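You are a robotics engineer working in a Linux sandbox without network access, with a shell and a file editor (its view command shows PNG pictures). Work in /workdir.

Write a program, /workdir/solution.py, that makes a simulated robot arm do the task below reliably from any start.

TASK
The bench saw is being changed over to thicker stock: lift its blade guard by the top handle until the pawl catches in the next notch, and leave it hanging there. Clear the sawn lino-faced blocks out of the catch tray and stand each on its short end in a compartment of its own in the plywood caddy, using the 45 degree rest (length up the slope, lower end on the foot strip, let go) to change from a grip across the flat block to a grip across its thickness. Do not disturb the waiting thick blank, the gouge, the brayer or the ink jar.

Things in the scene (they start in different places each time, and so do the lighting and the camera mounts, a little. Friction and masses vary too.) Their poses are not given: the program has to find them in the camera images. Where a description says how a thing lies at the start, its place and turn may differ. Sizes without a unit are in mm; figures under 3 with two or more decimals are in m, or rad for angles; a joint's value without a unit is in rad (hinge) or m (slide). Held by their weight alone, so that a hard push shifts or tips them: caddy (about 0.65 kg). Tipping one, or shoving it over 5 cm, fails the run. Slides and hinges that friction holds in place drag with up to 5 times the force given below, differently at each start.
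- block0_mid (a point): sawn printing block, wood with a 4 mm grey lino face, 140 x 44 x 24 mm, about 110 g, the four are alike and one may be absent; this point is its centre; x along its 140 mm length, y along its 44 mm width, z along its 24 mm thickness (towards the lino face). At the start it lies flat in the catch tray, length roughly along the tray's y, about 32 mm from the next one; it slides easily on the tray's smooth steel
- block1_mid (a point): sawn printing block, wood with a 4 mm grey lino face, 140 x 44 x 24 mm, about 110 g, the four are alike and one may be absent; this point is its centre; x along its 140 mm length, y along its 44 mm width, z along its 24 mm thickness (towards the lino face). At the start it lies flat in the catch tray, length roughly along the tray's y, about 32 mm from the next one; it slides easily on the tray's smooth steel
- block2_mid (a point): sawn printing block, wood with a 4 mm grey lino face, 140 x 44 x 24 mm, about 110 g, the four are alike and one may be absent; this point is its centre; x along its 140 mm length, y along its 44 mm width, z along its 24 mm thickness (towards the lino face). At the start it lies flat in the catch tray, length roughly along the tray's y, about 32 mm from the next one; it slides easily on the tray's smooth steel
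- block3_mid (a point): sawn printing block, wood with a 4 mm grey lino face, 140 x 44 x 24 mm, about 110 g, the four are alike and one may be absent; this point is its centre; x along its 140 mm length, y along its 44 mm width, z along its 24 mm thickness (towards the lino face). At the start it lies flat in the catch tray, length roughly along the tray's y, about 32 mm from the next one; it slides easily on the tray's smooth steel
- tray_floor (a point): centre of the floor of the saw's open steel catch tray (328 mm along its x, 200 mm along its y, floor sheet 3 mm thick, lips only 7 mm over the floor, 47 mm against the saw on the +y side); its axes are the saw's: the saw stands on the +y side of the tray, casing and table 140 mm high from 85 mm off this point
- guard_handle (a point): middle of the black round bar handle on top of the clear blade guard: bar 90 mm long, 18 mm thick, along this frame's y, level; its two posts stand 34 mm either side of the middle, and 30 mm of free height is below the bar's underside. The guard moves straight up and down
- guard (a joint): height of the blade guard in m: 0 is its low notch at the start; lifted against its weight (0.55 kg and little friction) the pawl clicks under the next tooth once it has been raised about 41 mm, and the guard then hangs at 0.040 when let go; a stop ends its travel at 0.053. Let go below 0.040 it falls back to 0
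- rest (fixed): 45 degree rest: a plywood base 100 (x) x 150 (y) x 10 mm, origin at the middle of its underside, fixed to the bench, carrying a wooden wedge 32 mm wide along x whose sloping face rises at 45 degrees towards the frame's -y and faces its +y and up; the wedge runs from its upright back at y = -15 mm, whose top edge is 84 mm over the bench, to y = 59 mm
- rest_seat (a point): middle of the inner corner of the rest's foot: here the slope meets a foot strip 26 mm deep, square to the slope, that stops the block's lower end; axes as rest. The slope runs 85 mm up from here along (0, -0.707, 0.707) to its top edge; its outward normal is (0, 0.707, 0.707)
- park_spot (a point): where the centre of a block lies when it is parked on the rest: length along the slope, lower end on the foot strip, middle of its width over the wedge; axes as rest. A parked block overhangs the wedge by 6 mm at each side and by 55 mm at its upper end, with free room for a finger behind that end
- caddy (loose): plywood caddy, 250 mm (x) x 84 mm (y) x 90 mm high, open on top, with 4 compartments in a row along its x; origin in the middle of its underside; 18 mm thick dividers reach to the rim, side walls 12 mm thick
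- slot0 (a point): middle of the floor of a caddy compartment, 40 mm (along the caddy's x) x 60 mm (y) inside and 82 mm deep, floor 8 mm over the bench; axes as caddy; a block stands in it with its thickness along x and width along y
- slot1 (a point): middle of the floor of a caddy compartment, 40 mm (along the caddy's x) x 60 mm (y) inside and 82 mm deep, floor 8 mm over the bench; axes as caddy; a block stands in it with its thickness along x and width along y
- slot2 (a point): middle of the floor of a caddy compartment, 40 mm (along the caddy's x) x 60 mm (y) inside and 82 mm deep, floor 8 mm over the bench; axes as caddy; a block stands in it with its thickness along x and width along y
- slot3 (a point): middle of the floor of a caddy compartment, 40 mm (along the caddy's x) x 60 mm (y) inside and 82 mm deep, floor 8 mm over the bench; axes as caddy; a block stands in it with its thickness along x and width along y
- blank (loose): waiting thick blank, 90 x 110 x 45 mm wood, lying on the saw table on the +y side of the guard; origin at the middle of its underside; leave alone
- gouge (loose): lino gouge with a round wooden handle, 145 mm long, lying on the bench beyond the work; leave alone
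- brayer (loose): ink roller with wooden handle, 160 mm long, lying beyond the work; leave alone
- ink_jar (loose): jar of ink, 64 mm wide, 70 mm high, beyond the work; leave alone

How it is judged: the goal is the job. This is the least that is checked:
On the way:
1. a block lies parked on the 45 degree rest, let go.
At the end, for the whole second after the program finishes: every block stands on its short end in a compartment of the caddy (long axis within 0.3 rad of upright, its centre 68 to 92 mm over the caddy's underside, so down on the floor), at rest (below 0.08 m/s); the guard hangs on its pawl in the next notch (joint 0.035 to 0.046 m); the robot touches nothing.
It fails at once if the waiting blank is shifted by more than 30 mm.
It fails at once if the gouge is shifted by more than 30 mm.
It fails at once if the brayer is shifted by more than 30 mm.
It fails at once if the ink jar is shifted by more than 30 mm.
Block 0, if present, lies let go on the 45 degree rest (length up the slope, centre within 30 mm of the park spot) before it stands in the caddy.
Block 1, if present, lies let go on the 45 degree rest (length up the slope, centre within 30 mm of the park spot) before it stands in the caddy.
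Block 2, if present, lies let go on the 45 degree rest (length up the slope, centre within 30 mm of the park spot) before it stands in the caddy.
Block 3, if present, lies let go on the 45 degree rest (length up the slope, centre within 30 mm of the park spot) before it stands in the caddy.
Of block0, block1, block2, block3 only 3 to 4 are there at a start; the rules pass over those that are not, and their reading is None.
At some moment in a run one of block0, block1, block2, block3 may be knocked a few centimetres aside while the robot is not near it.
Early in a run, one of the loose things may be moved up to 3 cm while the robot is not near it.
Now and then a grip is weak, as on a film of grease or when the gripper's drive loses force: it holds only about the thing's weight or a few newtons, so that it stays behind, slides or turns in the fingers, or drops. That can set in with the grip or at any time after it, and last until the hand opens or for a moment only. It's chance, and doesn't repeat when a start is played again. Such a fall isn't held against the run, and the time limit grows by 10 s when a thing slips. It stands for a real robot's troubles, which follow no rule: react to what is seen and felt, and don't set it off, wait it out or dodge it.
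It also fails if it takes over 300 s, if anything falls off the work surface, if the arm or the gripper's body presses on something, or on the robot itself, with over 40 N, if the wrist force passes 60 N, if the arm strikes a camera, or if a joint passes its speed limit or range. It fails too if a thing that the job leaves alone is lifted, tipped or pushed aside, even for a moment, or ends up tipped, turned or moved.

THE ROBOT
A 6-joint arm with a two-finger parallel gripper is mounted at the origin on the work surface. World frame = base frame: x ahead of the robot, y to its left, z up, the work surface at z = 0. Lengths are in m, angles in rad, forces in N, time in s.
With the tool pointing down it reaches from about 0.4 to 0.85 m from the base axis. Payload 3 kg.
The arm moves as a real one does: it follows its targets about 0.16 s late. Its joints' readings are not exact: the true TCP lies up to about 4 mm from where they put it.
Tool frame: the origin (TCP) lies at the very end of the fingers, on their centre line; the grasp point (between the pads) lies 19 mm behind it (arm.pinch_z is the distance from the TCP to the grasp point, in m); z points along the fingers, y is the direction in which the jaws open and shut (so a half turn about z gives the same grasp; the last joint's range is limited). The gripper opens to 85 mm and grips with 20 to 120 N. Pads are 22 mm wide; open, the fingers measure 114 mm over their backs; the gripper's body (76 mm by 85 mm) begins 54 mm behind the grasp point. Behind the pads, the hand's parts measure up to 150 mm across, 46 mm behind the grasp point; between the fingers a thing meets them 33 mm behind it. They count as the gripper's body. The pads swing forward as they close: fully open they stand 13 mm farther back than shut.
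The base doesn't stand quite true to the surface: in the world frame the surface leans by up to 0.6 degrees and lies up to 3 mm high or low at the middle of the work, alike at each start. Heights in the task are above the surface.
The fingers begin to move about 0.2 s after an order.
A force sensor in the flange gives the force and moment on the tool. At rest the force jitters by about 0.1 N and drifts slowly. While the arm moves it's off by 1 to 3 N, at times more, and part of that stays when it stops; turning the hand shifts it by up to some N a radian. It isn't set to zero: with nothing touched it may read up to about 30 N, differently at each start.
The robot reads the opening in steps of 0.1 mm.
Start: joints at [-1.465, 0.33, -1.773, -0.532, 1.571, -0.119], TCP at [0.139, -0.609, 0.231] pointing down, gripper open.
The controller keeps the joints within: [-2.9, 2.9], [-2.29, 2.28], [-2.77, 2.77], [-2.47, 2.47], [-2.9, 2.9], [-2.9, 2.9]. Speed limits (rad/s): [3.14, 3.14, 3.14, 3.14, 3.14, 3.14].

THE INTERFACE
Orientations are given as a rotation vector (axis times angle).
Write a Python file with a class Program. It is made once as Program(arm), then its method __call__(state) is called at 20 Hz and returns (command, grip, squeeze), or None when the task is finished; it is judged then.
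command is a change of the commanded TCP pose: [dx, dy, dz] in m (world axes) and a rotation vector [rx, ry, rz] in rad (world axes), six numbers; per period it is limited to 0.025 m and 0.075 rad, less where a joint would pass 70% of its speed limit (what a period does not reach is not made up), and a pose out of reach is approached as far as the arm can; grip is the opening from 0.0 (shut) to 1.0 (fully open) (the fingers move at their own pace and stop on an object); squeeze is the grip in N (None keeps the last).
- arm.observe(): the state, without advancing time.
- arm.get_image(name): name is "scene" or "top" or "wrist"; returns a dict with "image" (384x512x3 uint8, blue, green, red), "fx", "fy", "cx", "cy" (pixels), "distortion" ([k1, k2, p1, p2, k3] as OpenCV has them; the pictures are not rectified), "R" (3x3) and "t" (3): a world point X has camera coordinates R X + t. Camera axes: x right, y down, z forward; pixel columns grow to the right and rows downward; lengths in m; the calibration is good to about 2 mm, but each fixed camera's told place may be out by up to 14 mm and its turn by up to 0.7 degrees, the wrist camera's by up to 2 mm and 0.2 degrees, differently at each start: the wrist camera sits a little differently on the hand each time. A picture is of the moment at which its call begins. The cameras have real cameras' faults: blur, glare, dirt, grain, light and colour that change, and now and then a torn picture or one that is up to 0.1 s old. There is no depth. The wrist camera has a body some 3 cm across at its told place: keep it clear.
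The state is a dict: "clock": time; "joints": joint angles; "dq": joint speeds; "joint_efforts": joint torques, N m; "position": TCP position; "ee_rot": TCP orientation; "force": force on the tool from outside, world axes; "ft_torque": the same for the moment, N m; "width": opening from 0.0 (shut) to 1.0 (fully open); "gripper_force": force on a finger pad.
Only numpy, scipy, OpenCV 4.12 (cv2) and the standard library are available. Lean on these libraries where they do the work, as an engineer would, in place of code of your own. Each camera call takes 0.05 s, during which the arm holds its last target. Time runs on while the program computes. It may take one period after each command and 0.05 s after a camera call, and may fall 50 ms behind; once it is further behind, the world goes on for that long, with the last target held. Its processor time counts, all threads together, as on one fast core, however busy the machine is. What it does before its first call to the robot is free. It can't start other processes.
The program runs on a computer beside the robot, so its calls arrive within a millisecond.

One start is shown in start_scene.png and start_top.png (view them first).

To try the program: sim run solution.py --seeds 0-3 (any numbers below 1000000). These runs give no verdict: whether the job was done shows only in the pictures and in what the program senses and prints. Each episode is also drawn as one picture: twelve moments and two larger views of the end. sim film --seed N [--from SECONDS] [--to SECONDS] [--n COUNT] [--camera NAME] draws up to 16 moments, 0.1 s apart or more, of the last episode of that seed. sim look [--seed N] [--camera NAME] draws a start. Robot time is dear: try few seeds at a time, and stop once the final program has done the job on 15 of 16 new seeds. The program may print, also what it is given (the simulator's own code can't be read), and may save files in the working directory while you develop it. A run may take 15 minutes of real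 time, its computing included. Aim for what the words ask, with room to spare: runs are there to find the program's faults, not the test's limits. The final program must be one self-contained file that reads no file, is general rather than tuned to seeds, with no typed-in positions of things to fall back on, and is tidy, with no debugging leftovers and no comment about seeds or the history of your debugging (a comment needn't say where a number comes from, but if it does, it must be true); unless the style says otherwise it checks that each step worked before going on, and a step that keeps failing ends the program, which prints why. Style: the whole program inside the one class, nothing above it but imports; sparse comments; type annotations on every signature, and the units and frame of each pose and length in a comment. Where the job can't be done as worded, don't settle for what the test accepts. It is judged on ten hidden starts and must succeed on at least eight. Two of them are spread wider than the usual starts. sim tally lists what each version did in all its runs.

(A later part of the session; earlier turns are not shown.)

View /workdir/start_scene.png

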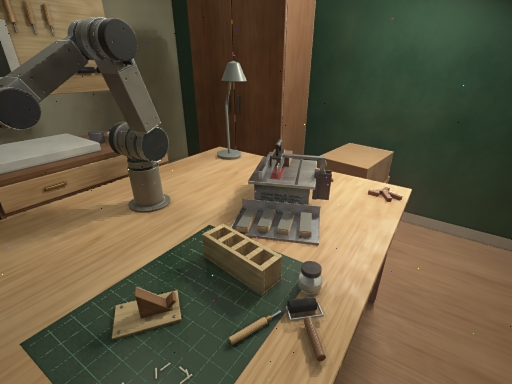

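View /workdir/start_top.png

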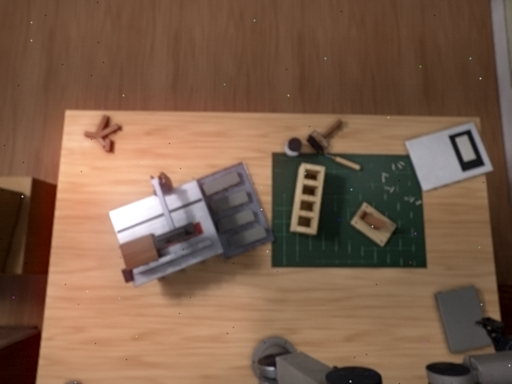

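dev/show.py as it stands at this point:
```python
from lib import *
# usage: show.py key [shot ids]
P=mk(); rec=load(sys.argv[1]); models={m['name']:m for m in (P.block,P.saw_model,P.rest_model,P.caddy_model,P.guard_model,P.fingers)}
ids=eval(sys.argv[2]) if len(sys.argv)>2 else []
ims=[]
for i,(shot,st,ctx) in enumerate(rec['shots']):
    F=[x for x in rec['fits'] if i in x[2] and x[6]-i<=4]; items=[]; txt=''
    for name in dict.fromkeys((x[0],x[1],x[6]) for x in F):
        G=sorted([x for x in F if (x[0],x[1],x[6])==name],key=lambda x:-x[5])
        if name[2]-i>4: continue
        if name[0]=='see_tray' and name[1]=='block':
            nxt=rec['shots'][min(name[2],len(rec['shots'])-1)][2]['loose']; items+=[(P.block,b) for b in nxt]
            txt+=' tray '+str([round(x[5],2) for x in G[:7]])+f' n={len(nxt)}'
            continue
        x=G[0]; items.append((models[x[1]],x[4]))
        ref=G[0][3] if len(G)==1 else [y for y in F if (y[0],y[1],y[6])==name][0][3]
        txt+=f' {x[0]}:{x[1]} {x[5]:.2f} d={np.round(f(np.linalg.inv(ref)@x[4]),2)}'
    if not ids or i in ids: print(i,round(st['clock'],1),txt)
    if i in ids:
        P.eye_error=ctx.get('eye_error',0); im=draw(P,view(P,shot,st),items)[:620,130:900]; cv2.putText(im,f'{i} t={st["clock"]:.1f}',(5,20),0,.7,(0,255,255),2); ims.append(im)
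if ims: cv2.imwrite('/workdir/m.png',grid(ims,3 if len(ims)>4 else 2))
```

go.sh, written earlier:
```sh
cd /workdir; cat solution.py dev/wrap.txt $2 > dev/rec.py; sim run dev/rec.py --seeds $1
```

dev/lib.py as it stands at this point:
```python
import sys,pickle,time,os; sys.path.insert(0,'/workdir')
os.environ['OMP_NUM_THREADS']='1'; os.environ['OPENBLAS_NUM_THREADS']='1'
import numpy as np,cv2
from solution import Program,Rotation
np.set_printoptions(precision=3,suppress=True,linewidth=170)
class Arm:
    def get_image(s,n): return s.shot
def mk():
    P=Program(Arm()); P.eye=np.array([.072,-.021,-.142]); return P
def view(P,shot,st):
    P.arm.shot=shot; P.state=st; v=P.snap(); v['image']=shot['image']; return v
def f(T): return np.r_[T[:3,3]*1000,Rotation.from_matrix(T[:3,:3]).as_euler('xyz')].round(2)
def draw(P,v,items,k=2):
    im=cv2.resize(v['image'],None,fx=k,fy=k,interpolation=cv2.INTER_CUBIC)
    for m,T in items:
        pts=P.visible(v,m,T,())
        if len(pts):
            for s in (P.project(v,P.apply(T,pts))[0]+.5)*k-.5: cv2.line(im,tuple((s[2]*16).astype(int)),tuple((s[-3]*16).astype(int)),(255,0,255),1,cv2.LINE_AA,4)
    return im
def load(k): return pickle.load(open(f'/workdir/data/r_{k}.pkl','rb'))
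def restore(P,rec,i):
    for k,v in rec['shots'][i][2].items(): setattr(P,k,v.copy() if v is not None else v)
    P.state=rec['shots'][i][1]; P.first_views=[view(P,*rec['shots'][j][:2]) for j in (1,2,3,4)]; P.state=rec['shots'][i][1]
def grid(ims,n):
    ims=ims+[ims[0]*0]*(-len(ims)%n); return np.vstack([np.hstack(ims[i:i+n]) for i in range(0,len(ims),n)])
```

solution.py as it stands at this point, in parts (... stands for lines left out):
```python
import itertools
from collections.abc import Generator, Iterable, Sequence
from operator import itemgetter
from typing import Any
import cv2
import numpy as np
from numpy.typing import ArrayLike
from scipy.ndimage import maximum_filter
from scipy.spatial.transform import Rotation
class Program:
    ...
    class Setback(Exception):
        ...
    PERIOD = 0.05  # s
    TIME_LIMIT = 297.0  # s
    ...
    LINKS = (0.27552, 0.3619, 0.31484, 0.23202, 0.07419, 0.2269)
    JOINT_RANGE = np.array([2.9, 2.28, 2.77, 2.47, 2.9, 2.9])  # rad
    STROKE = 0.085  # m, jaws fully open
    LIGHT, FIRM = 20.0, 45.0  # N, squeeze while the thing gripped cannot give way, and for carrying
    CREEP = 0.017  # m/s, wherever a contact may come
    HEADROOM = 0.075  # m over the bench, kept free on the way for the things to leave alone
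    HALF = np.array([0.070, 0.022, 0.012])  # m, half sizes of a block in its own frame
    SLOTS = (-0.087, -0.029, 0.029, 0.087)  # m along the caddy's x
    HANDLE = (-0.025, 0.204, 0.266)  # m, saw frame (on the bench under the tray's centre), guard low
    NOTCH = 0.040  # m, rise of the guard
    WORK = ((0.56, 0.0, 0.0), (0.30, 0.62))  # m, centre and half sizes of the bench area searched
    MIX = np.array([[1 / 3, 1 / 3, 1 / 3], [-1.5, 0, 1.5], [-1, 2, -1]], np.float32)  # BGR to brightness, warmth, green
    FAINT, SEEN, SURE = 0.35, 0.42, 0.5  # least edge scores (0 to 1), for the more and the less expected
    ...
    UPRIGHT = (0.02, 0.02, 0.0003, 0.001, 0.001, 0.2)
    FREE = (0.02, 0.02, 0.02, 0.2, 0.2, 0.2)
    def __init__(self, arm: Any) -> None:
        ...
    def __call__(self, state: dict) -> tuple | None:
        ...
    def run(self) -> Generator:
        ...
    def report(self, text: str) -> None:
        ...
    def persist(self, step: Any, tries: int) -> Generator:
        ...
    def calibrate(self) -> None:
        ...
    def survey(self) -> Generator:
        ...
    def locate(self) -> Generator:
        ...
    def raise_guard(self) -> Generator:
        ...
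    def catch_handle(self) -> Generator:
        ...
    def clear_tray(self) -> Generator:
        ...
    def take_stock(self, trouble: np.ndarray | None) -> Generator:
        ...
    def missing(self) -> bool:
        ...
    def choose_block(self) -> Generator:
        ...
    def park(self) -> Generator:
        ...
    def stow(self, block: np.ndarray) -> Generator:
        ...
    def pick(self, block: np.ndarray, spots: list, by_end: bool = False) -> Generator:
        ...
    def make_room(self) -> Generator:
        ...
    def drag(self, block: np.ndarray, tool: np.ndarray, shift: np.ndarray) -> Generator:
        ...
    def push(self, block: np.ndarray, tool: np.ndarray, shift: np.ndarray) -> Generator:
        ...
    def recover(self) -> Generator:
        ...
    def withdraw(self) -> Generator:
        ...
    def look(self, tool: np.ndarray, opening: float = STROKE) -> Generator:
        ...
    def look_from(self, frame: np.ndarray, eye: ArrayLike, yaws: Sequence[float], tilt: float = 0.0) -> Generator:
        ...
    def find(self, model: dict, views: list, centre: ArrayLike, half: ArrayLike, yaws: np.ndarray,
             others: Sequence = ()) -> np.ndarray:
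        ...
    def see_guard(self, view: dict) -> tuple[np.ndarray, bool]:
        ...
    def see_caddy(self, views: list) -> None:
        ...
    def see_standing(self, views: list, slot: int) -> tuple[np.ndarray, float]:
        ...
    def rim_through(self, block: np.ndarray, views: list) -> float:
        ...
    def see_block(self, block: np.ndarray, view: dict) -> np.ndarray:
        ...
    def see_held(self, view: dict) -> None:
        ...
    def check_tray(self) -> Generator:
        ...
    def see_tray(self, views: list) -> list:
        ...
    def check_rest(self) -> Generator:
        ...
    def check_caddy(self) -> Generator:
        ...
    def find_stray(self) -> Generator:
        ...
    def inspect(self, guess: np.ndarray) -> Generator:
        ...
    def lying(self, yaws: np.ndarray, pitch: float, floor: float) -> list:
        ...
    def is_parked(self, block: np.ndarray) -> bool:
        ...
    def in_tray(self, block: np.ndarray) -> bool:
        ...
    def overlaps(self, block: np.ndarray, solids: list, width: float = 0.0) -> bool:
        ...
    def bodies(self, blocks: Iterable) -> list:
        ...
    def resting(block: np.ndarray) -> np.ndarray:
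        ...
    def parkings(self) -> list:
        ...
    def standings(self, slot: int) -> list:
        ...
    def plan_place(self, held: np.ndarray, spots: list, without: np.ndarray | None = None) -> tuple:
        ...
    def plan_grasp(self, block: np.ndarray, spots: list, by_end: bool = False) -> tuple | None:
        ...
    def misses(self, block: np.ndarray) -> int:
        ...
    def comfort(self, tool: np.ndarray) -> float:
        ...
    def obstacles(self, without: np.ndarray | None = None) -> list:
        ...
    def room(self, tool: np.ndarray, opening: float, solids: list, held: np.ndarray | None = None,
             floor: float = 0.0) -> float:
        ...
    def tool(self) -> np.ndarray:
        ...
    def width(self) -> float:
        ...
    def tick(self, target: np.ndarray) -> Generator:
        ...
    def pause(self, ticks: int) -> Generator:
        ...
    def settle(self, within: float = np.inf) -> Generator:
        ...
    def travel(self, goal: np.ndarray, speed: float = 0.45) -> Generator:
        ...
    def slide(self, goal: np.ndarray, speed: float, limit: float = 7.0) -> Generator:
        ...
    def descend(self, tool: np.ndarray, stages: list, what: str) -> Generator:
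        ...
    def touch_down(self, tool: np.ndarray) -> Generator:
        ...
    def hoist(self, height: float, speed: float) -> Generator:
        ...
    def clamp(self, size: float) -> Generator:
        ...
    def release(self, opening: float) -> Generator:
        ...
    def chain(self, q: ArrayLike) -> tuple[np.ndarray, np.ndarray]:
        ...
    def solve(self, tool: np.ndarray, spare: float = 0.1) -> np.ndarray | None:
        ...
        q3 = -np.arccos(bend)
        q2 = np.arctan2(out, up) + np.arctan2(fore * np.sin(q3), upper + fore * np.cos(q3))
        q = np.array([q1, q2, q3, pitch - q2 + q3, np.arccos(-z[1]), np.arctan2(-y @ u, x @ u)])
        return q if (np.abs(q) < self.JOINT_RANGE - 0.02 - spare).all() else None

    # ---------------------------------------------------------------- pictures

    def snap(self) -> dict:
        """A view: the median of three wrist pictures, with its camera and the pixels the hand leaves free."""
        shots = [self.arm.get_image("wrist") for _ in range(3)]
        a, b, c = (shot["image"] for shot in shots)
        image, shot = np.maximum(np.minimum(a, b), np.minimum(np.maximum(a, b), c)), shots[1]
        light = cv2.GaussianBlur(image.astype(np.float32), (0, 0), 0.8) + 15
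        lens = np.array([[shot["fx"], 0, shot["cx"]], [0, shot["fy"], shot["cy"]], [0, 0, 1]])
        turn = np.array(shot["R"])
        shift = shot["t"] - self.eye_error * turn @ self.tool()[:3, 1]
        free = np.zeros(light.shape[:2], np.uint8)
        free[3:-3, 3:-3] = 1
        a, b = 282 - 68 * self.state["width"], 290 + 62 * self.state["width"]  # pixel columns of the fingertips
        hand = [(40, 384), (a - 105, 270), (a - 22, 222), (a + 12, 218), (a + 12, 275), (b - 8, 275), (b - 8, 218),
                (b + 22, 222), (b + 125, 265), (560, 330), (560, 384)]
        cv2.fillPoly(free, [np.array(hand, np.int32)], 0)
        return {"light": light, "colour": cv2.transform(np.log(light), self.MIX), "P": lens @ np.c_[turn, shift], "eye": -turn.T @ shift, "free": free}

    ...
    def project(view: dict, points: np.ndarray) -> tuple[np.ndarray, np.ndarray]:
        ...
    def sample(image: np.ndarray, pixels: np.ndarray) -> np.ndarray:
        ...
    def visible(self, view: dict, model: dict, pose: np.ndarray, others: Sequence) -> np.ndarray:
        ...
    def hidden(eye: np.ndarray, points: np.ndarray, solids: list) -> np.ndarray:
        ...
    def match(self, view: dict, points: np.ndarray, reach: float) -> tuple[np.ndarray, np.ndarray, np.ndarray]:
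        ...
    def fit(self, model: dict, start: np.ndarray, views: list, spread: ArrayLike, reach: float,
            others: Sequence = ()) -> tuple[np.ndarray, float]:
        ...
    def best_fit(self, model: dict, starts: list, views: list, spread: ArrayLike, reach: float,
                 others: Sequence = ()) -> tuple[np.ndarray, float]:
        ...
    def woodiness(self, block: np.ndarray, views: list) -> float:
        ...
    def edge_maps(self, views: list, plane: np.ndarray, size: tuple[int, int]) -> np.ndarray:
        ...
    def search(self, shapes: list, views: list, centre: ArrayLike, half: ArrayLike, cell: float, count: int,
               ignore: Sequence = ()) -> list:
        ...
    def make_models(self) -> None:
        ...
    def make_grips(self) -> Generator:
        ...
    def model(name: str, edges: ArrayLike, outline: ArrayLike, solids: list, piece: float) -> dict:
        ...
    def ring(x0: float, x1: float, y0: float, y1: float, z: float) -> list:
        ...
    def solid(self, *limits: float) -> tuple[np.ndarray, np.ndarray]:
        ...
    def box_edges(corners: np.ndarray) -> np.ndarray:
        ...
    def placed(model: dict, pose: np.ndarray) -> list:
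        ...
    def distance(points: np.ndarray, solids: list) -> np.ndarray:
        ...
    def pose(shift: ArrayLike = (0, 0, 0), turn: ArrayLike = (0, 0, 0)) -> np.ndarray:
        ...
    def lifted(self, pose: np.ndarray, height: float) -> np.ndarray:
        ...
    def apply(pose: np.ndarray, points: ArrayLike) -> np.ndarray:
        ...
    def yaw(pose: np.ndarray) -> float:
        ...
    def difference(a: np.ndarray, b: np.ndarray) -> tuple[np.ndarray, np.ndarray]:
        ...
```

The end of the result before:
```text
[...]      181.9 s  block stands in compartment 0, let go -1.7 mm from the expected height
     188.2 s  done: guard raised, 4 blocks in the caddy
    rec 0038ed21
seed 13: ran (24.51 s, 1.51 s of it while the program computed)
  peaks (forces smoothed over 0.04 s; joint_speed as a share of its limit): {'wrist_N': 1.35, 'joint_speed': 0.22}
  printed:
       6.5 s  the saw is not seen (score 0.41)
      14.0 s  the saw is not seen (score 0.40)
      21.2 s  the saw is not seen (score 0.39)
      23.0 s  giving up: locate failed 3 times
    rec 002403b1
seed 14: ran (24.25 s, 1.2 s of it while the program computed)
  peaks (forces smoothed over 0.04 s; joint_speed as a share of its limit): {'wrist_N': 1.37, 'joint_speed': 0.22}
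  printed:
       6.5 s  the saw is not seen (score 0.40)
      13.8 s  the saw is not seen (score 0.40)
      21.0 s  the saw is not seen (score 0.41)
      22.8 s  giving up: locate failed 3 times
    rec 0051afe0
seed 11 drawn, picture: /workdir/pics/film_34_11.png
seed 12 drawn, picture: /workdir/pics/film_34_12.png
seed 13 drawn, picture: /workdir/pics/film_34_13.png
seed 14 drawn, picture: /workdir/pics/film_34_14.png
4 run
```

```bash
cd /workdir && python3 dev/show.py 002403b1 "[1,2,3,4]" && cp m.png m2.png && python3 dev/show.py 0051afe0 "[1,2,3,4]"
```

View /workdir/m2.png

View /workdir/m.png

```text
1 2.0  find:saw 0.41 d=[ 1.29  0.73 -0.11  0.    0.    0.01]
2 3.5  find:saw 0.41 d=[ 1.29  0.73 -0.11  0.    0.    0.01]
3 5.0  find:saw 0.41 d=[ 1.29  0.73 -0.11  0.    0.    0.01]
4 6.5  find:saw 0.41 d=[ 1.29  0.73 -0.11  0.    0.    0.01]
1 2.0  find:saw 0.40 d=[ -60.2  -619.4    -0.03    0.      0.     -1.58]
2 3.5  find:saw 0.40 d=[ -60.2  -619.4    -0.03    0.      0.     -1.58]
3 5.0  find:saw 0.40 d=[ -60.2  -619.4    -0.03    0.      0.     -1.58]
4 6.5  find:saw 0.40 d=[ -60.2  -619.4    -0.03    0.      0.     -1.58]
```

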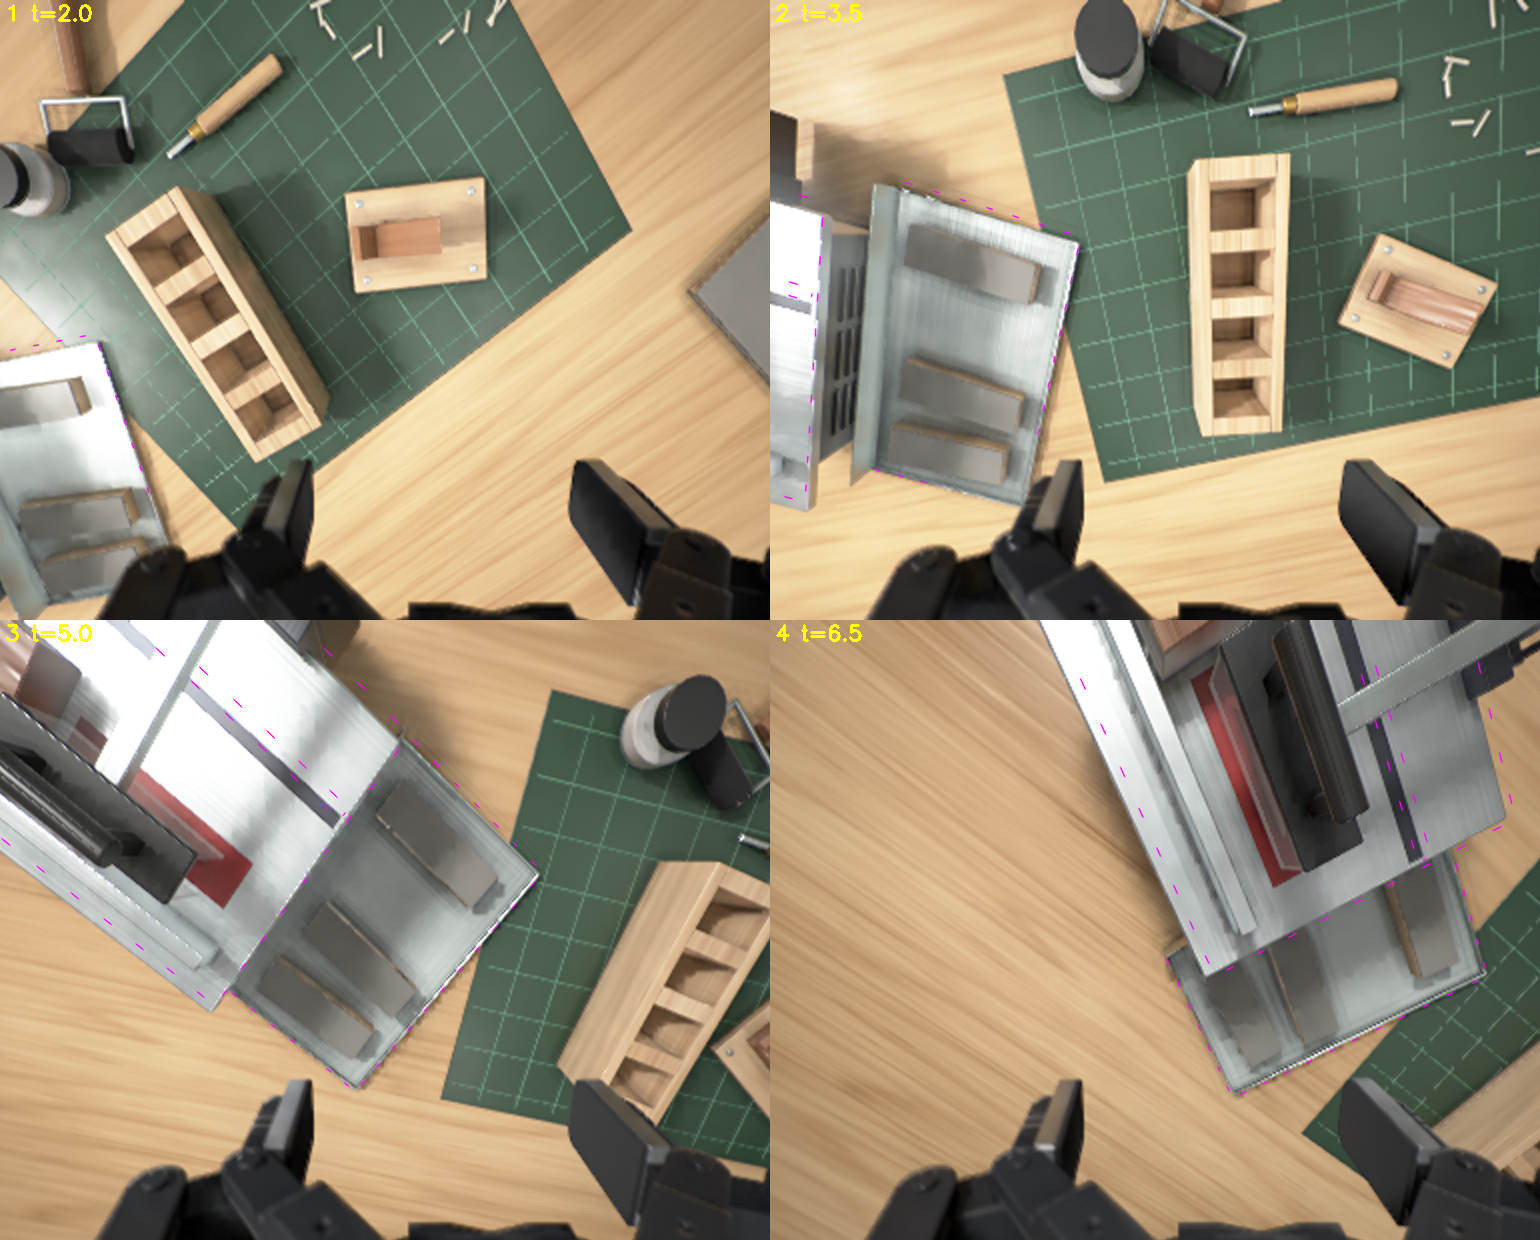

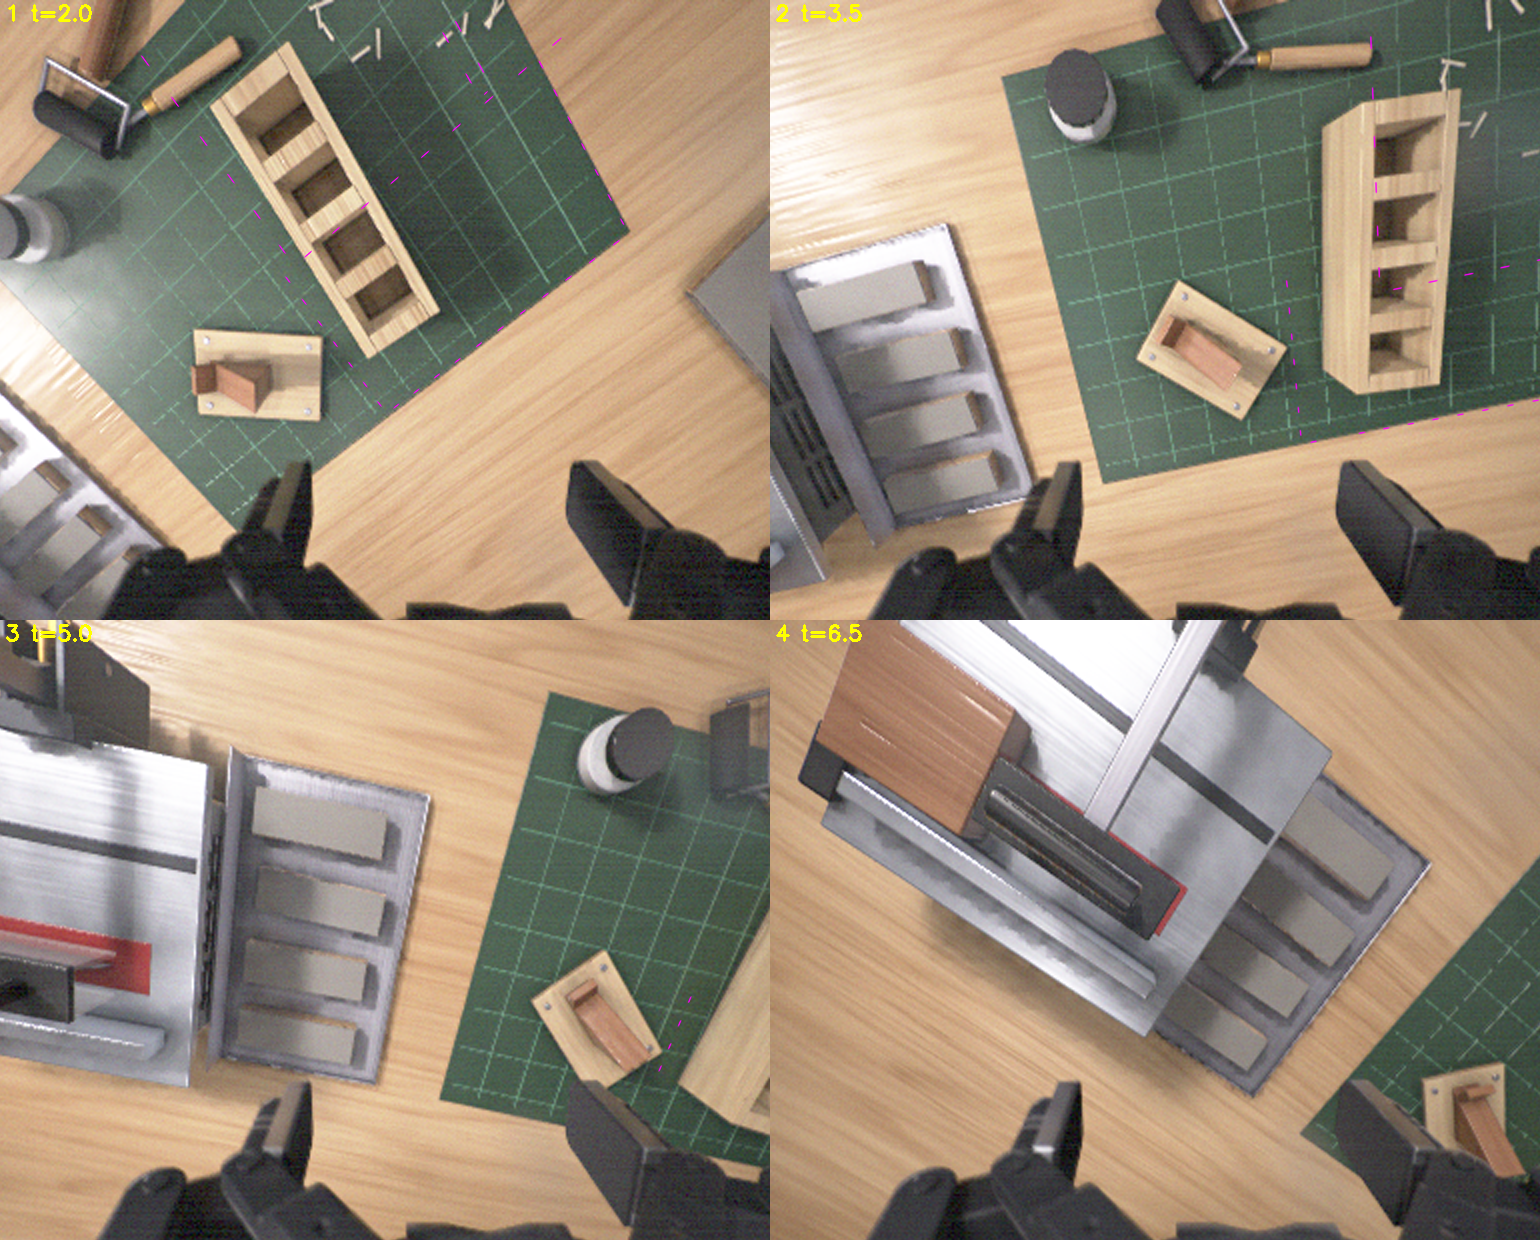

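```bash
cd /workdir && cat > dev/sv.txt <<'E'

Rec = Program
class Program(Rec):
    def run(s):
        s.target = s.chain(s.state["joints"])[0]; s.calibrate()
        yield from s.survey()
E
bash dev/go.sh 15-34 dev/sv.txt | grep -c rec
cat > dev/loc.py <<'E'
from lib import *
import glob
from multiprocessing import Pool
def one(fn):
    P=mk(); rec=pickle.load(open(fn,'rb')); P.eye_error=rec['shots'][1][2].get('eye_error',0)
    V=[view(P,*rec['shots'][i][:2]) for i in (1,2,3,4)]; out=fn[-12:-4]; ims=[]; items=[]
    for m,yaws in ((P.saw_model,np.arange(0,2*np.pi,.05)),(P.rest_model,np.arange(0,2*np.pi,.07)),(P.caddy_model,np.arange(-np.pi/2,np.pi/2,.05))):
        fit=P.fit; L=[]
        def ff(*a): r=fit(*a); L.append(r); return r
        P.fit=ff; t=time.process_time(); P.SEEN=0; T=P.find(m,V,*P.WORK,yaws); t=time.process_time()-t; P.fit=fit
        near=[np.linalg.norm((b-T)[:2,3])<.03 and abs(b[:3,0]@T[:3,0])>.9 and (m is P.caddy_model or b[:3,0]@T[:3,0]>0) for b,s in L]
        out+=f" | {m['name']} {max(s for b,s in L):.2f} rank{near.index(True):2d} other {max([s for (b,s),n in zip(L,near) if not n]+[0]):.2f} ({T[0,3]:.2f},{T[1,3]:.2f},{P.yaw(T):.2f}) {t:.1f}s"
        items.append((m,T))
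    return out,[cv2.resize(draw(P,V[i],items),None,fx=.4,fy=.4,interpolation=cv2.INTER_AREA) for i in (1,2)]
if __name__=='__main__':
    R=Pool(4).map(one,sorted(glob.glob('/workdir/data/r_*.pkl')))
    for o,_ in R: print(o)
E
nproc; python3 dev/loc.py
```

```text
20
4
0003dbe3 | saw 0.54 rank 0 other 0.31 (0.53,0.12,0.04) 0.5s | rest 0.63 rank 0 other 0.44 (0.48,-0.15,-0.62) 0.6s | caddy 0.56 rank 0 other 0.48 (0.39,-0.33,-0.30) 0.3s
00051a68 | saw 0.51 rank 0 other 0.30 (0.53,0.14,-0.03) 0.6s | rest 0.59 rank 0 other 0.37 (0.54,-0.15,-0.73) 0.6s | caddy 0.53 rank 0 other 0.49 (0.49,-0.33,-0.17) 0.3s
0009b5f8 | saw 0.58 rank 0 other 0.37 (0.56,0.21,0.26) 0.5s | rest 0.72 rank 0 other 0.43 (0.50,-0.15,-0.70) 0.5s | caddy 0.70 rank 0 other 0.63 (0.51,-0.36,-0.25) 0.3s
000ed61a | saw 0.39 rank 0 other 0.33 (0.53,0.18,0.32) 0.7s | rest 0.61 rank 0 other 0.48 (0.52,-0.14,-0.69) 0.8s | caddy 0.57 rank 0 other 0.53 (0.51,-0.34,-0.15) 0.4s
00110be1 | saw 0.60 rank 0 other 0.35 (0.55,0.24,0.59) 0.8s | rest 0.59 rank 0 other 0.43 (0.53,-0.15,-0.71) 0.8s | caddy 0.56 rank 0 other 0.51 (0.41,-0.35,-0.17) 0.3s
0013faff | saw 0.48 rank 0 other 0.36 (0.53,0.16,0.32) 0.5s | rest 0.64 rank 0 other 0.45 (0.53,-0.14,-0.65) 0.6s | caddy 0.61 rank 0 other 0.54 (0.54,-0.33,-0.24) 0.3s
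0019bd35 | saw 0.41 rank 0 other 0.40 (0.56,0.20,0.25) 0.7s | rest 0.51 rank 0 other 0.42 (0.52,-0.39,-0.69) 0.8s | caddy 0.60 rank 0 other 0.53 (0.51,-0.21,-0.30) 0.5s
001a3d9c | saw 0.58 rank 0 other 0.41 (0.56,0.07,-0.02) 0.7s | rest 0.61 rank 0 other 0.43 (0.54,-0.15,-0.58) 0.8s | caddy 0.66 rank 0 other 0.54 (0.38,-0.34,-0.20) 0.4s
002017c9 | saw 0.61 rank 0 other 0.48 (0.58,0.20,0.56) 0.6s | rest 0.67 rank 0 other 0.54 (0.48,-0.14,-0.70) 0.5s | caddy 0.61 rank 2 other 0.59 (0.52,-0.38,-0.20) 0.3s
002386a4 | saw 0.49 rank 0 other 0.36 (0.51,0.08,-0.20) 0.6s | rest 0.60 rank 0 other 0.42 (0.51,-0.15,-0.62) 0.7s | caddy 0.56 rank 0 other 0.49 (0.41,-0.31,-0.32) 0.5s
0023c806 | saw 0.49 rank 0 other 0.39 (0.58,0.06,-0.16) 0.6s | rest 0.54 rank 0 other 0.39 (0.47,-0.39,-0.55) 0.7s | caddy 0.56 rank 0 other 0.50 (0.59,-0.17,-0.10) 0.4s
002403b1 | saw 0.40 rank 0 other 0.35 (0.52,0.14,-0.48) 0.6s | rest 0.54 rank 0 other 0.38 (0.48,-0.39,-0.54) 0.6s | caddy 0.60 rank 0 other 0.55 (0.53,-0.18,-0.14) 0.3s
002c7a19 | saw 0.56 rank 0 other 0.46 (0.48,0.20,-0.24) 0.5s | rest 0.66 rank 0 other 0.40 (0.49,-0.15,-0.68) 0.5s | caddy 0.61 rank 0 other 0.54 (0.45,-0.40,-0.11) 0.3s
003495df | saw 0.51 rank 0 other 0.37 (0.57,0.10,-0.00) 0.5s | rest 0.54 rank 0 other 0.43 (0.50,-0.39,-0.58) 0.5s | caddy 0.52 rank 0 other 0.50 (0.54,-0.18,-0.29) 0.3s
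00377799 | saw 0.60 rank 0 other 0.47 (0.57,0.20,0.04) 0.5s | rest 0.66 rank 0 other 0.47 (0.51,-0.15,-0.67) 0.5s | caddy 0.63 rank 0 other 0.56 (0.43,-0.30,-0.28) 0.4s
003811d8 | saw 0.63 rank 0 other 0.48 (0.50,0.20,-0.07) 0.4s | rest 0.67 rank 0 other 0.44 (0.55,-0.15,-0.72) 0.5s | caddy 0.65 rank 0 other 0.59 (0.42,-0.38,-0.31) 0.3s
0038ed21 | saw 0.58 rank 0 other 0.43 (0.55,0.13,0.07) 0.5s | rest 0.60 rank 0 other 0.45 (0.48,-0.38,-0.67) 0.6s | caddy 0.61 rank 0 other 0.55 (0.57,-0.16,-0.13) 0.3s
003bf2e8 | saw 0.60 rank 0 other 0.43 (0.51,0.22,0.35) 0.6s | rest 0.59 rank 0 other 0.46 (0.51,-0.39,-0.74) 0.8s | caddy 0.57 rank 0 other 0.54 (0.54,-0.03,-0.16) 0.4s
003ec33a | saw 0.56 rank 0 other 0.42 (0.47,0.20,-0.18) 0.4s | rest 0.60 rank 0 other 0.51 (0.51,-0.16,-0.71) 0.5s | caddy 0.55 rank 0 other 0.53 (0.44,-0.40,-0.22) 0.3s
00406e89 | saw 0.48 rank 0 other 0.37 (0.56,0.03,-0.50) 0.4s | rest 0.53 rank 0 other 0.39 (0.48,-0.39,-0.56) 0.6s | caddy 0.60 rank 0 other 0.53 (0.50,-0.21,-0.20) 0.4s
00439b18 | saw 0.51 rank 0 other 0.34 (0.51,0.18,-0.19) 0.7s | rest 0.60 rank 0 other 0.39 (0.50,-0.14,-0.61) 0.7s | caddy 0.58 rank 0 other 0.52 (0.40,-0.41,-0.29) 0.3s
0046059c | saw 0.53 rank 0 other 0.30 (0.57,0.19,0.21) 0.4s | rest 0.63 rank 0 other 0.36 (0.48,-0.15,-0.62) 0.5s | caddy 0.52 rank 0 other 0.48 (0.48,-0.34,-0.23) 0.4s
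004668df | saw 0.41 rank 0 other 0.38 (0.57,0.11,-0.17) 0.6s | rest 0.57 rank 0 other 0.41 (0.48,-0.39,-0.62) 0.7s | caddy 0.59 rank 0 other 0.55 (0.57,-0.18,-0.30) 0.4s
004a0fee | saw 0.51 rank 0 other 0.41 (0.57,0.03,0.19) 0.6s | rest 0.49 rank 0 other 0.39 (0.50,-0.40,-0.61) 0.7s | caddy 0.52 rank 0 other 0.49 (0.53,-0.21,-0.16) 0.4s
0051afe0 | saw 0.44 rank 3 other 0.38 (0.44,-0.42,-1.58) 0.6s | rest 0.65 rank 0 other 0.48 (0.47,-0.15,-0.72) 0.7s | caddy 0.58 rank 0 other 0.54 (0.54,-0.34,-0.08) 0.4s
0054da28 | saw 0.52 rank 0 other 0.36 (0.47,0.23,-0.29) 0.5s | rest 0.55 rank 0 other 0.44 (0.48,-0.38,-0.65) 0.5s | caddy 0.57 rank 0 other 0.51 (0.60,-0.13,-0.14) 0.3s
005e2b84 | saw 0.51 rank 2 other 0.51 (0.51,-0.09,-3.14) 0.5s | rest 0.61 rank 1 other 0.60 (0.42,-0.53,1.59) 0.6s | caddy 0.57 rank 1 other 0.57 (0.50,-0.34,-0.14) 0.4s
006277d2 | saw 0.51 rank 0 other 0.46 (0.55,0.06,-0.39) 0.5s | rest 0.59 rank 0 other 0.41 (0.51,-0.15,-0.57) 0.7s | caddy 0.57 rank 0 other 0.53 (0.44,-0.40,-0.30) 0.3s
0075a42b | saw 0.50 rank 0 other 0.35 (0.56,0.21,0.41) 0.5s | rest 0.61 rank 0 other 0.44 (0.53,-0.15,-0.55) 0.6s | caddy 0.58 rank 0 other 0.52 (0.42,-0.36,-0.30) 0.3s
0086b402 | saw 0.53 rank 0 other 0.35 (0.65,0.09,0.06) 0.4s | rest 0.54 rank 0 other 0.45 (0.51,-0.38,-0.61) 0.5s | caddy 0.60 rank 0 other 0.56 (0.53,-0.12,-0.24) 0.6s
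008c0ef3 | saw 0.52 rank 0 other 0.42 (0.59,0.02,0.19) 0.6s | rest 0.50 rank 0 other 0.46 (0.47,-0.39,-0.54) 0.6s | caddy 0.60 rank 0 other 0.54 (0.51,-0.25,-0.26) 0.3s
00983ac2 | saw 0.51 rank 0 other 0.39 (0.50,0.19,0.21) 0.5s | rest 0.63 rank 0 other 0.40 (0.51,-0.15,-0.67) 0.5s | caddy 0.49 rank 0 other 0.47 (0.44,-0.40,-0.09) 0.3s
00a27f85 | saw 0.56 rank 0 other 0.42 (0.53,0.07,0.08) 0.4s | rest 0.53 rank 0 other 0.47 (0.52,-0.39,-0.66) 0.5s | caddy 0.60 rank 0 other 0.56 (0.54,-0.21,-0.18) 0.4s
00a90c5b | saw 0.53 rank 0 other 0.40 (0.54,0.11,0.28) 0.6s | rest 0.50 rank 0 other 0.46 (0.51,-0.38,-0.62) 0.6s | caddy 0.56 rank 0 other 0.51 (0.49,-0.14,-0.16) 0.4s
00c20d51 | saw 0.45 rank 1 other 0.41 (0.59,0.05,-0.21) 0.5s | rest 0.58 rank 0 other 0.44 (0.53,-0.16,-0.62) 0.5s | caddy 0.61 rank 0 other 0.56 (0.44,-0.43,-0.17) 0.3s
```

```bash
cd /workdir && cat > dev/t17.py <<'E'
from lib import *
P=mk(); ims=[]
for k in sys.argv[1:]:
    rec=load(k); P.eye_error=rec['shots'][1][2].get('eye_error',0); V=[view(P,*rec['shots'][i][:2]) for i in (1,2,3,4)]; P.SEEN=0
    items=[(m,P.find(m,V,*P.WORK,yaws)) for m,yaws in ((P.saw_model,np.arange(0,2*np.pi,.05)),(P.rest_model,np.arange(0,2*np.pi,.07)),(P.caddy_model,np.arange(-np.pi/2,np.pi/2,.05)))]
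    ims+=[draw(P,v,items)[:600,100:] for v in V]
cv2.imwrite('m.png',grid(ims,2))
E
python3 dev/t17.py 005e2b84
```

View /workdir/m.png

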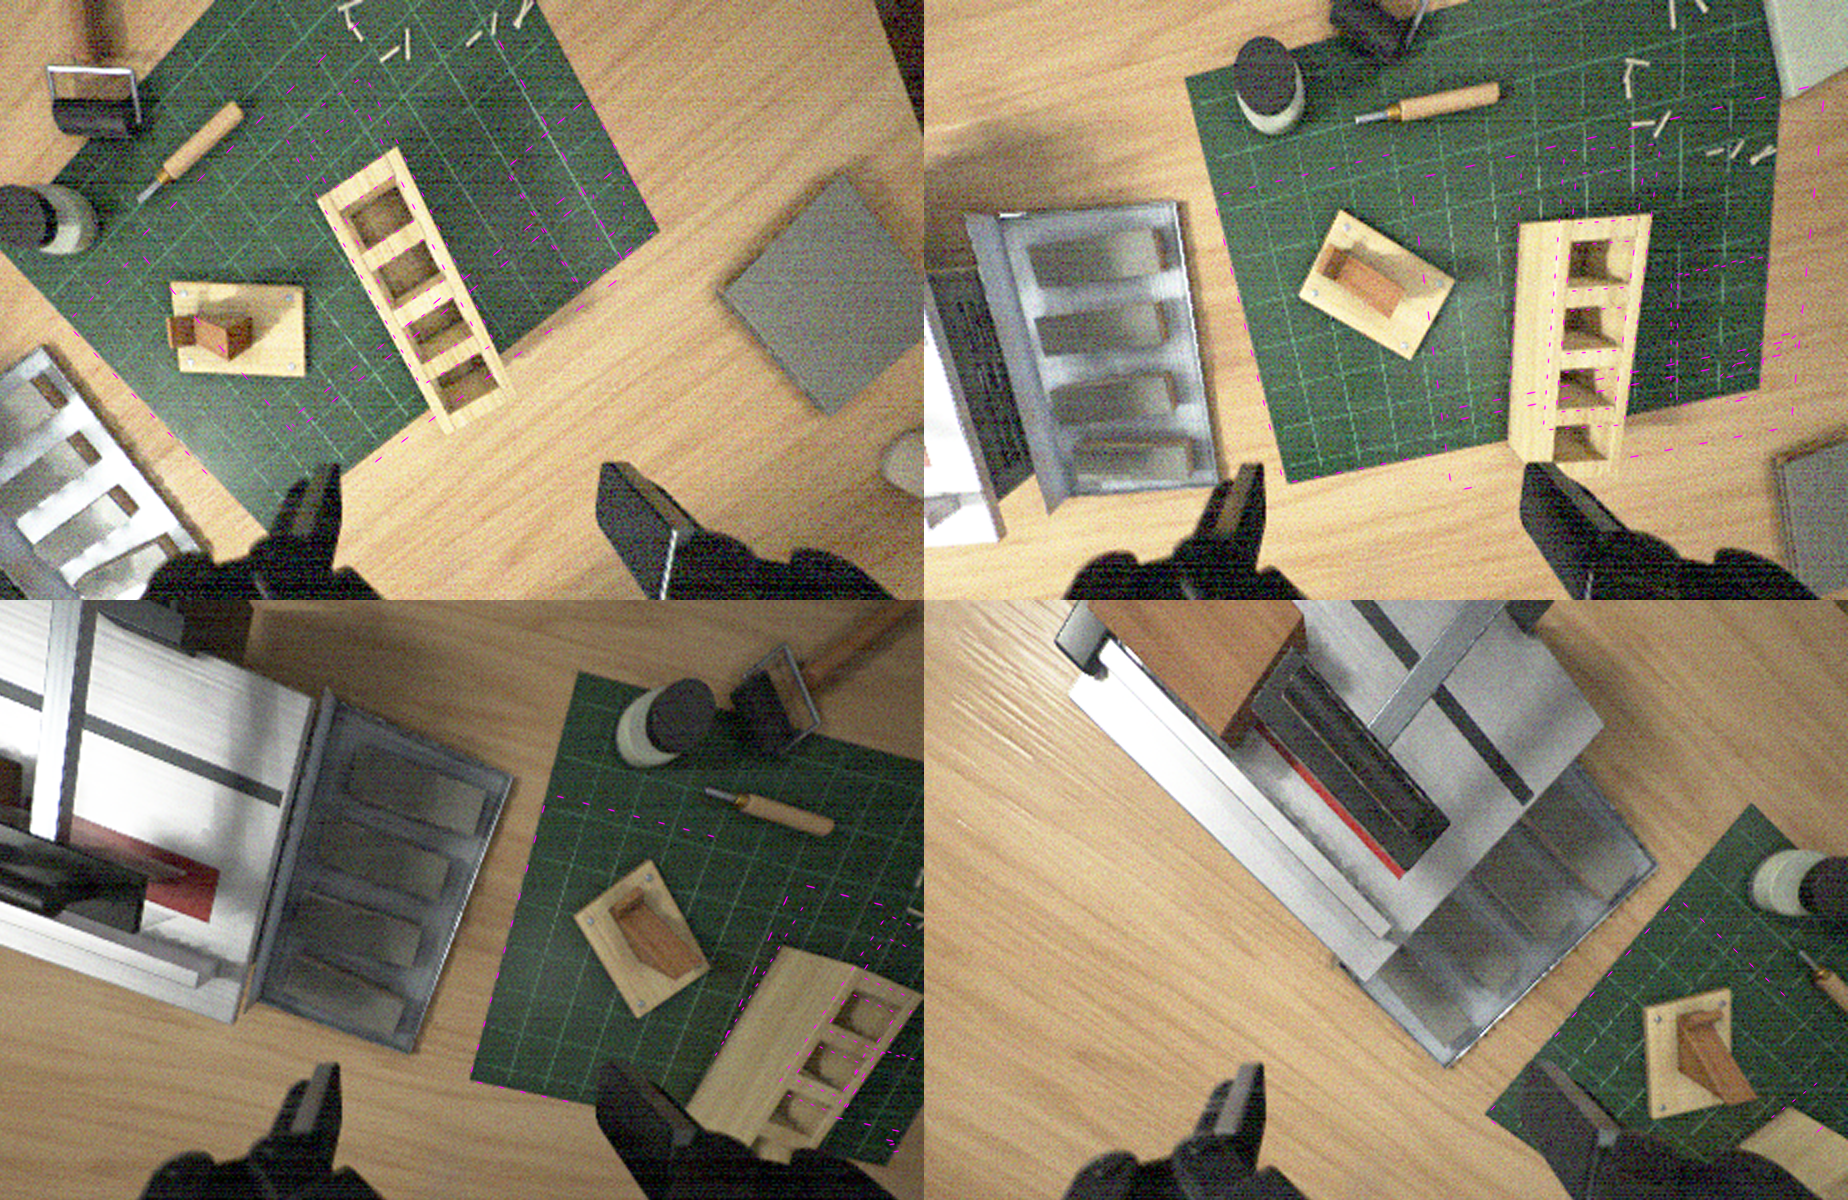

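```bash
cd /workdir && cat > dev/t18.py <<'E'
from lib import *
import glob
K=np.array([[1,-2,1],[-2,4,-2],[1,-2,1]],np.float32)/6
for fn in sorted(glob.glob('/workdir/data/r_*.pkl')):
    rec=pickle.load(open(fn,'rb')); o=[]
    for i in (1,2,3,4):
        im=rec['shots'][i][0]['image'].astype(np.float32); n=np.abs(cv2.filter2D(im,-1,K)); g=cv2.blur(im,(7,7))
        o.append('%.1f/%.1f m%3d'%(1.48*np.median(n[(g>25)&(g<80)]),1.48*np.median(n[(g>120)&(g<220)]),im.mean()))
    print(fn[-12:-4],'  '.join(o))
E
python3 dev/t18.py
```

```text
0003dbe3 1.2/1.0 m122  0.7/0.5 m 87  1.0/0.5 m100  1.0/1.0 m117
00051a68 0.7/0.7 m126  0.7/0.7 m131  0.7/0.5 m 96  0.7/0.7 m121
0009b5f8 4.2/2.7 m104  3.7/2.5 m105  2.5/1.5 m 87  3.0/1.7 m102
000ed61a 2.0/1.5 m109  1.7/1.2 m108  1.7/1.0 m112  1.5/1.0 m106
00110be1 2.7/1.7 m 84  2.5/1.5 m 82  2.5/1.5 m 84  2.2/1.5 m 83
0013faff 0.5/1.0 m168  0.5/0.7 m153  0.7/0.5 m101  0.5/0.7 m165
0019bd35 2.2/1.5 m134  1.7/1.2 m132  1.5/1.0 m132  1.2/1.0 m132
001a3d9c 2.5/1.5 m 84  2.2/1.2 m 85  2.0/1.2 m 87  1.7/1.2 m 79
002017c9 16.5/9.1 m122  13.8/7.9 m118  12.8/7.6 m122  10.6/6.4 m119
002386a4 0.5/0.7 m110  0.5/0.5 m 90  0.7/0.5 m116  0.7/0.7 m102
0023c806 0.5/0.7 m133  0.5/0.5 m130  0.5/0.5 m136  0.5/0.7 m129
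002403b1 0.7/0.7 m122  0.5/0.5 m125  0.5/0.5 m120  0.5/0.7 m114
002c7a19 0.7/0.7 m126  0.7/0.5 m125  0.7/0.5 m 87  0.7/0.7 m124
003495df 1.2/1.0 m 77  1.0/0.7 m 79  1.0/0.7 m 82  1.0/1.0 m 76
00377799 2.7/2.0 m 81  2.5/1.7 m 85  2.2/1.5 m 85  2.0/1.5 m 78
003811d8 2.2/1.5 m 89  2.0/1.2 m 92  1.2/1.0 m 76  1.5/1.2 m 85
0038ed21 0.7/0.7 m 81  0.5/0.5 m 82  0.5/0.5 m 80  0.7/0.7 m 82
003bf2e8 0.7/0.7 m103  0.7/0.5 m107  0.7/0.5 m107  0.7/0.5 m102
003ec33a 12.3/7.2 m125  12.1/6.9 m129  10.6/6.2 m126  9.6/5.7 m123
00406e89 3.0/2.2 m125  1.7/1.2 m 87  2.2/1.7 m123  2.0/1.5 m112
00439b18 7.2/4.4 m166  7.4/3.9 m169  5.4/3.5 m156  4.2/3.0 m162
0046059c 0.7/0.7 m 85  0.7/0.5 m 85  0.7/0.5 m 88  0.7/0.7 m 84
004668df 2.2/1.7 m133  2.0/1.5 m128  1.7/1.2 m114  1.5/1.5 m125
004a0fee 1.5/1.2 m122  1.0/1.0 m121  1.0/0.7 m121  1.0/1.0 m120
0051afe0 8.9/4.9 m121  7.6/4.4 m122  6.4/4.2 m124  5.7/3.7 m119
0054da28 0.7/0.7 m 77  0.5/0.5 m 81  0.7/0.5 m 77  0.7/0.7 m 77
005e2b84 23.7/14.1 m119  22.9/13.3 m121  11.3/7.4 m 88  16.3/9.9 m115
006277d2 5.2/3.0 m130  2.5/1.5 m 89  3.9/2.5 m134  3.0/2.0 m123
0075a42b 4.2/3.5 m111  3.9/3.2 m112  3.0/2.2 m 91  3.5/2.5 m109
0086b402 1.2/0.7 m 83  1.0/0.7 m 89  1.0/0.5 m 83  1.0/0.7 m 74
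008c0ef3 2.2/1.7 m 84  2.0/1.5 m 87  1.7/1.0 m 83  1.5/1.0 m 77
00983ac2 2.0/1.2 m127  1.7/1.0 m125  1.0/0.5 m 90  1.2/1.0 m128
00a27f85 0.7/0.7 m 89  0.7/0.5 m 87  0.7/0.5 m 91  0.7/0.7 m 85
00a90c5b 0.7/0.7 m149  0.5/0.5 m107  0.7/0.5 m 95  0.5/0.7 m158
00c20d51 4.2/2.5 m119  3.2/2.0 m114  3.5/2.2 m125  3.0/1.7 m115
```

```bash
cd /workdir && python3 - <<'E'
s=open('solution.py').read()
old=s[s.index("    def snap(self)"):s.index("        lens = np.array([[shot")]
new='''    def expose(self) -> tuple[np.ndarray, dict]:
        """Trimmed mean of wrist pictures, the more of them the grainier they are, and the last picture."""
        shot = self.arm.get_image("wrist")
        low = high = total = shot["image"].astype(np.float32)
        fine = cv2.sepFilter2D(total, -1, *[np.array([1, -2, 1]) / np.sqrt(6)] * 2)
        grain = 1.5 * np.median(np.abs(fine[::4, ::4]))  # grey levels
        count = int(np.clip(np.square(grain / 2) + 2, 3, 14))
        for _ in range(count - 1):
            shot = self.arm.get_image("wrist")
            low, high, total = np.minimum(low, shot["image"]), np.maximum(high, shot["image"]), total + shot["image"]
        return (total - low - high) / (count - 2), shot

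    def snap(self) -> dict:
        """A view: a wrist picture with its camera and the pixels that the hand leaves free."""
        image, shot = self.expose()
        light = cv2.GaussianBlur(image, (0, 0), 0.8) + 15
'''
s=s.replace(old,new)
open('solution.py','w').write(s)
w=open('dev/wrap.txt').read()
w=w.replace("""    def snap(s):
""","""    def expose(s):
        im, shot = Base.expose(s); s.shot = dict(shot, image=im.round().astype(np.uint8), raw=shot['image']); return im, shot
    def snap(s):
""")
open('dev/wrap.txt','w').write(w)
l=open('dev/lib.py').read()
l=l.replace("P.arm.shot=shot; P.state=st;","P.expose=lambda:(shot['image'].astype(np.float32),shot); P.state=st;")
open('dev/lib.py','w').write(l)
E
bash dev/go.sh 13-34 dev/sv.txt | grep -E "^seed.*ran|rec " | paste - - | awk '{print $2,$4,$NF}' | tr '\n' ';'
```

```text
13: (7.9 002403b1;14: (9.05 0051afe0;15: (7.9 0019bd35;16: (7.9 004a0fee;17: (7.9 00a27f85;18: (7.9 0046059c;19: (7.9 00377799;20: (7.9 008c0ef3;21: (7.9 0054da28;22: (7.9 003495df;23: (7.9 00a90c5b;24: (7.9 0013faff;25: (7.9 000ed61a;26: (7.9 004668df;27: (7.9 0023c806;28: (8.38 0075a42b;29: (10.87 005e2b84;30: (10.84 002017c9;31: (7.9 0086b402;32: (7.9 003811d8;33: (8.16 0009b5f8;34: (8.0 00c20d51;
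```

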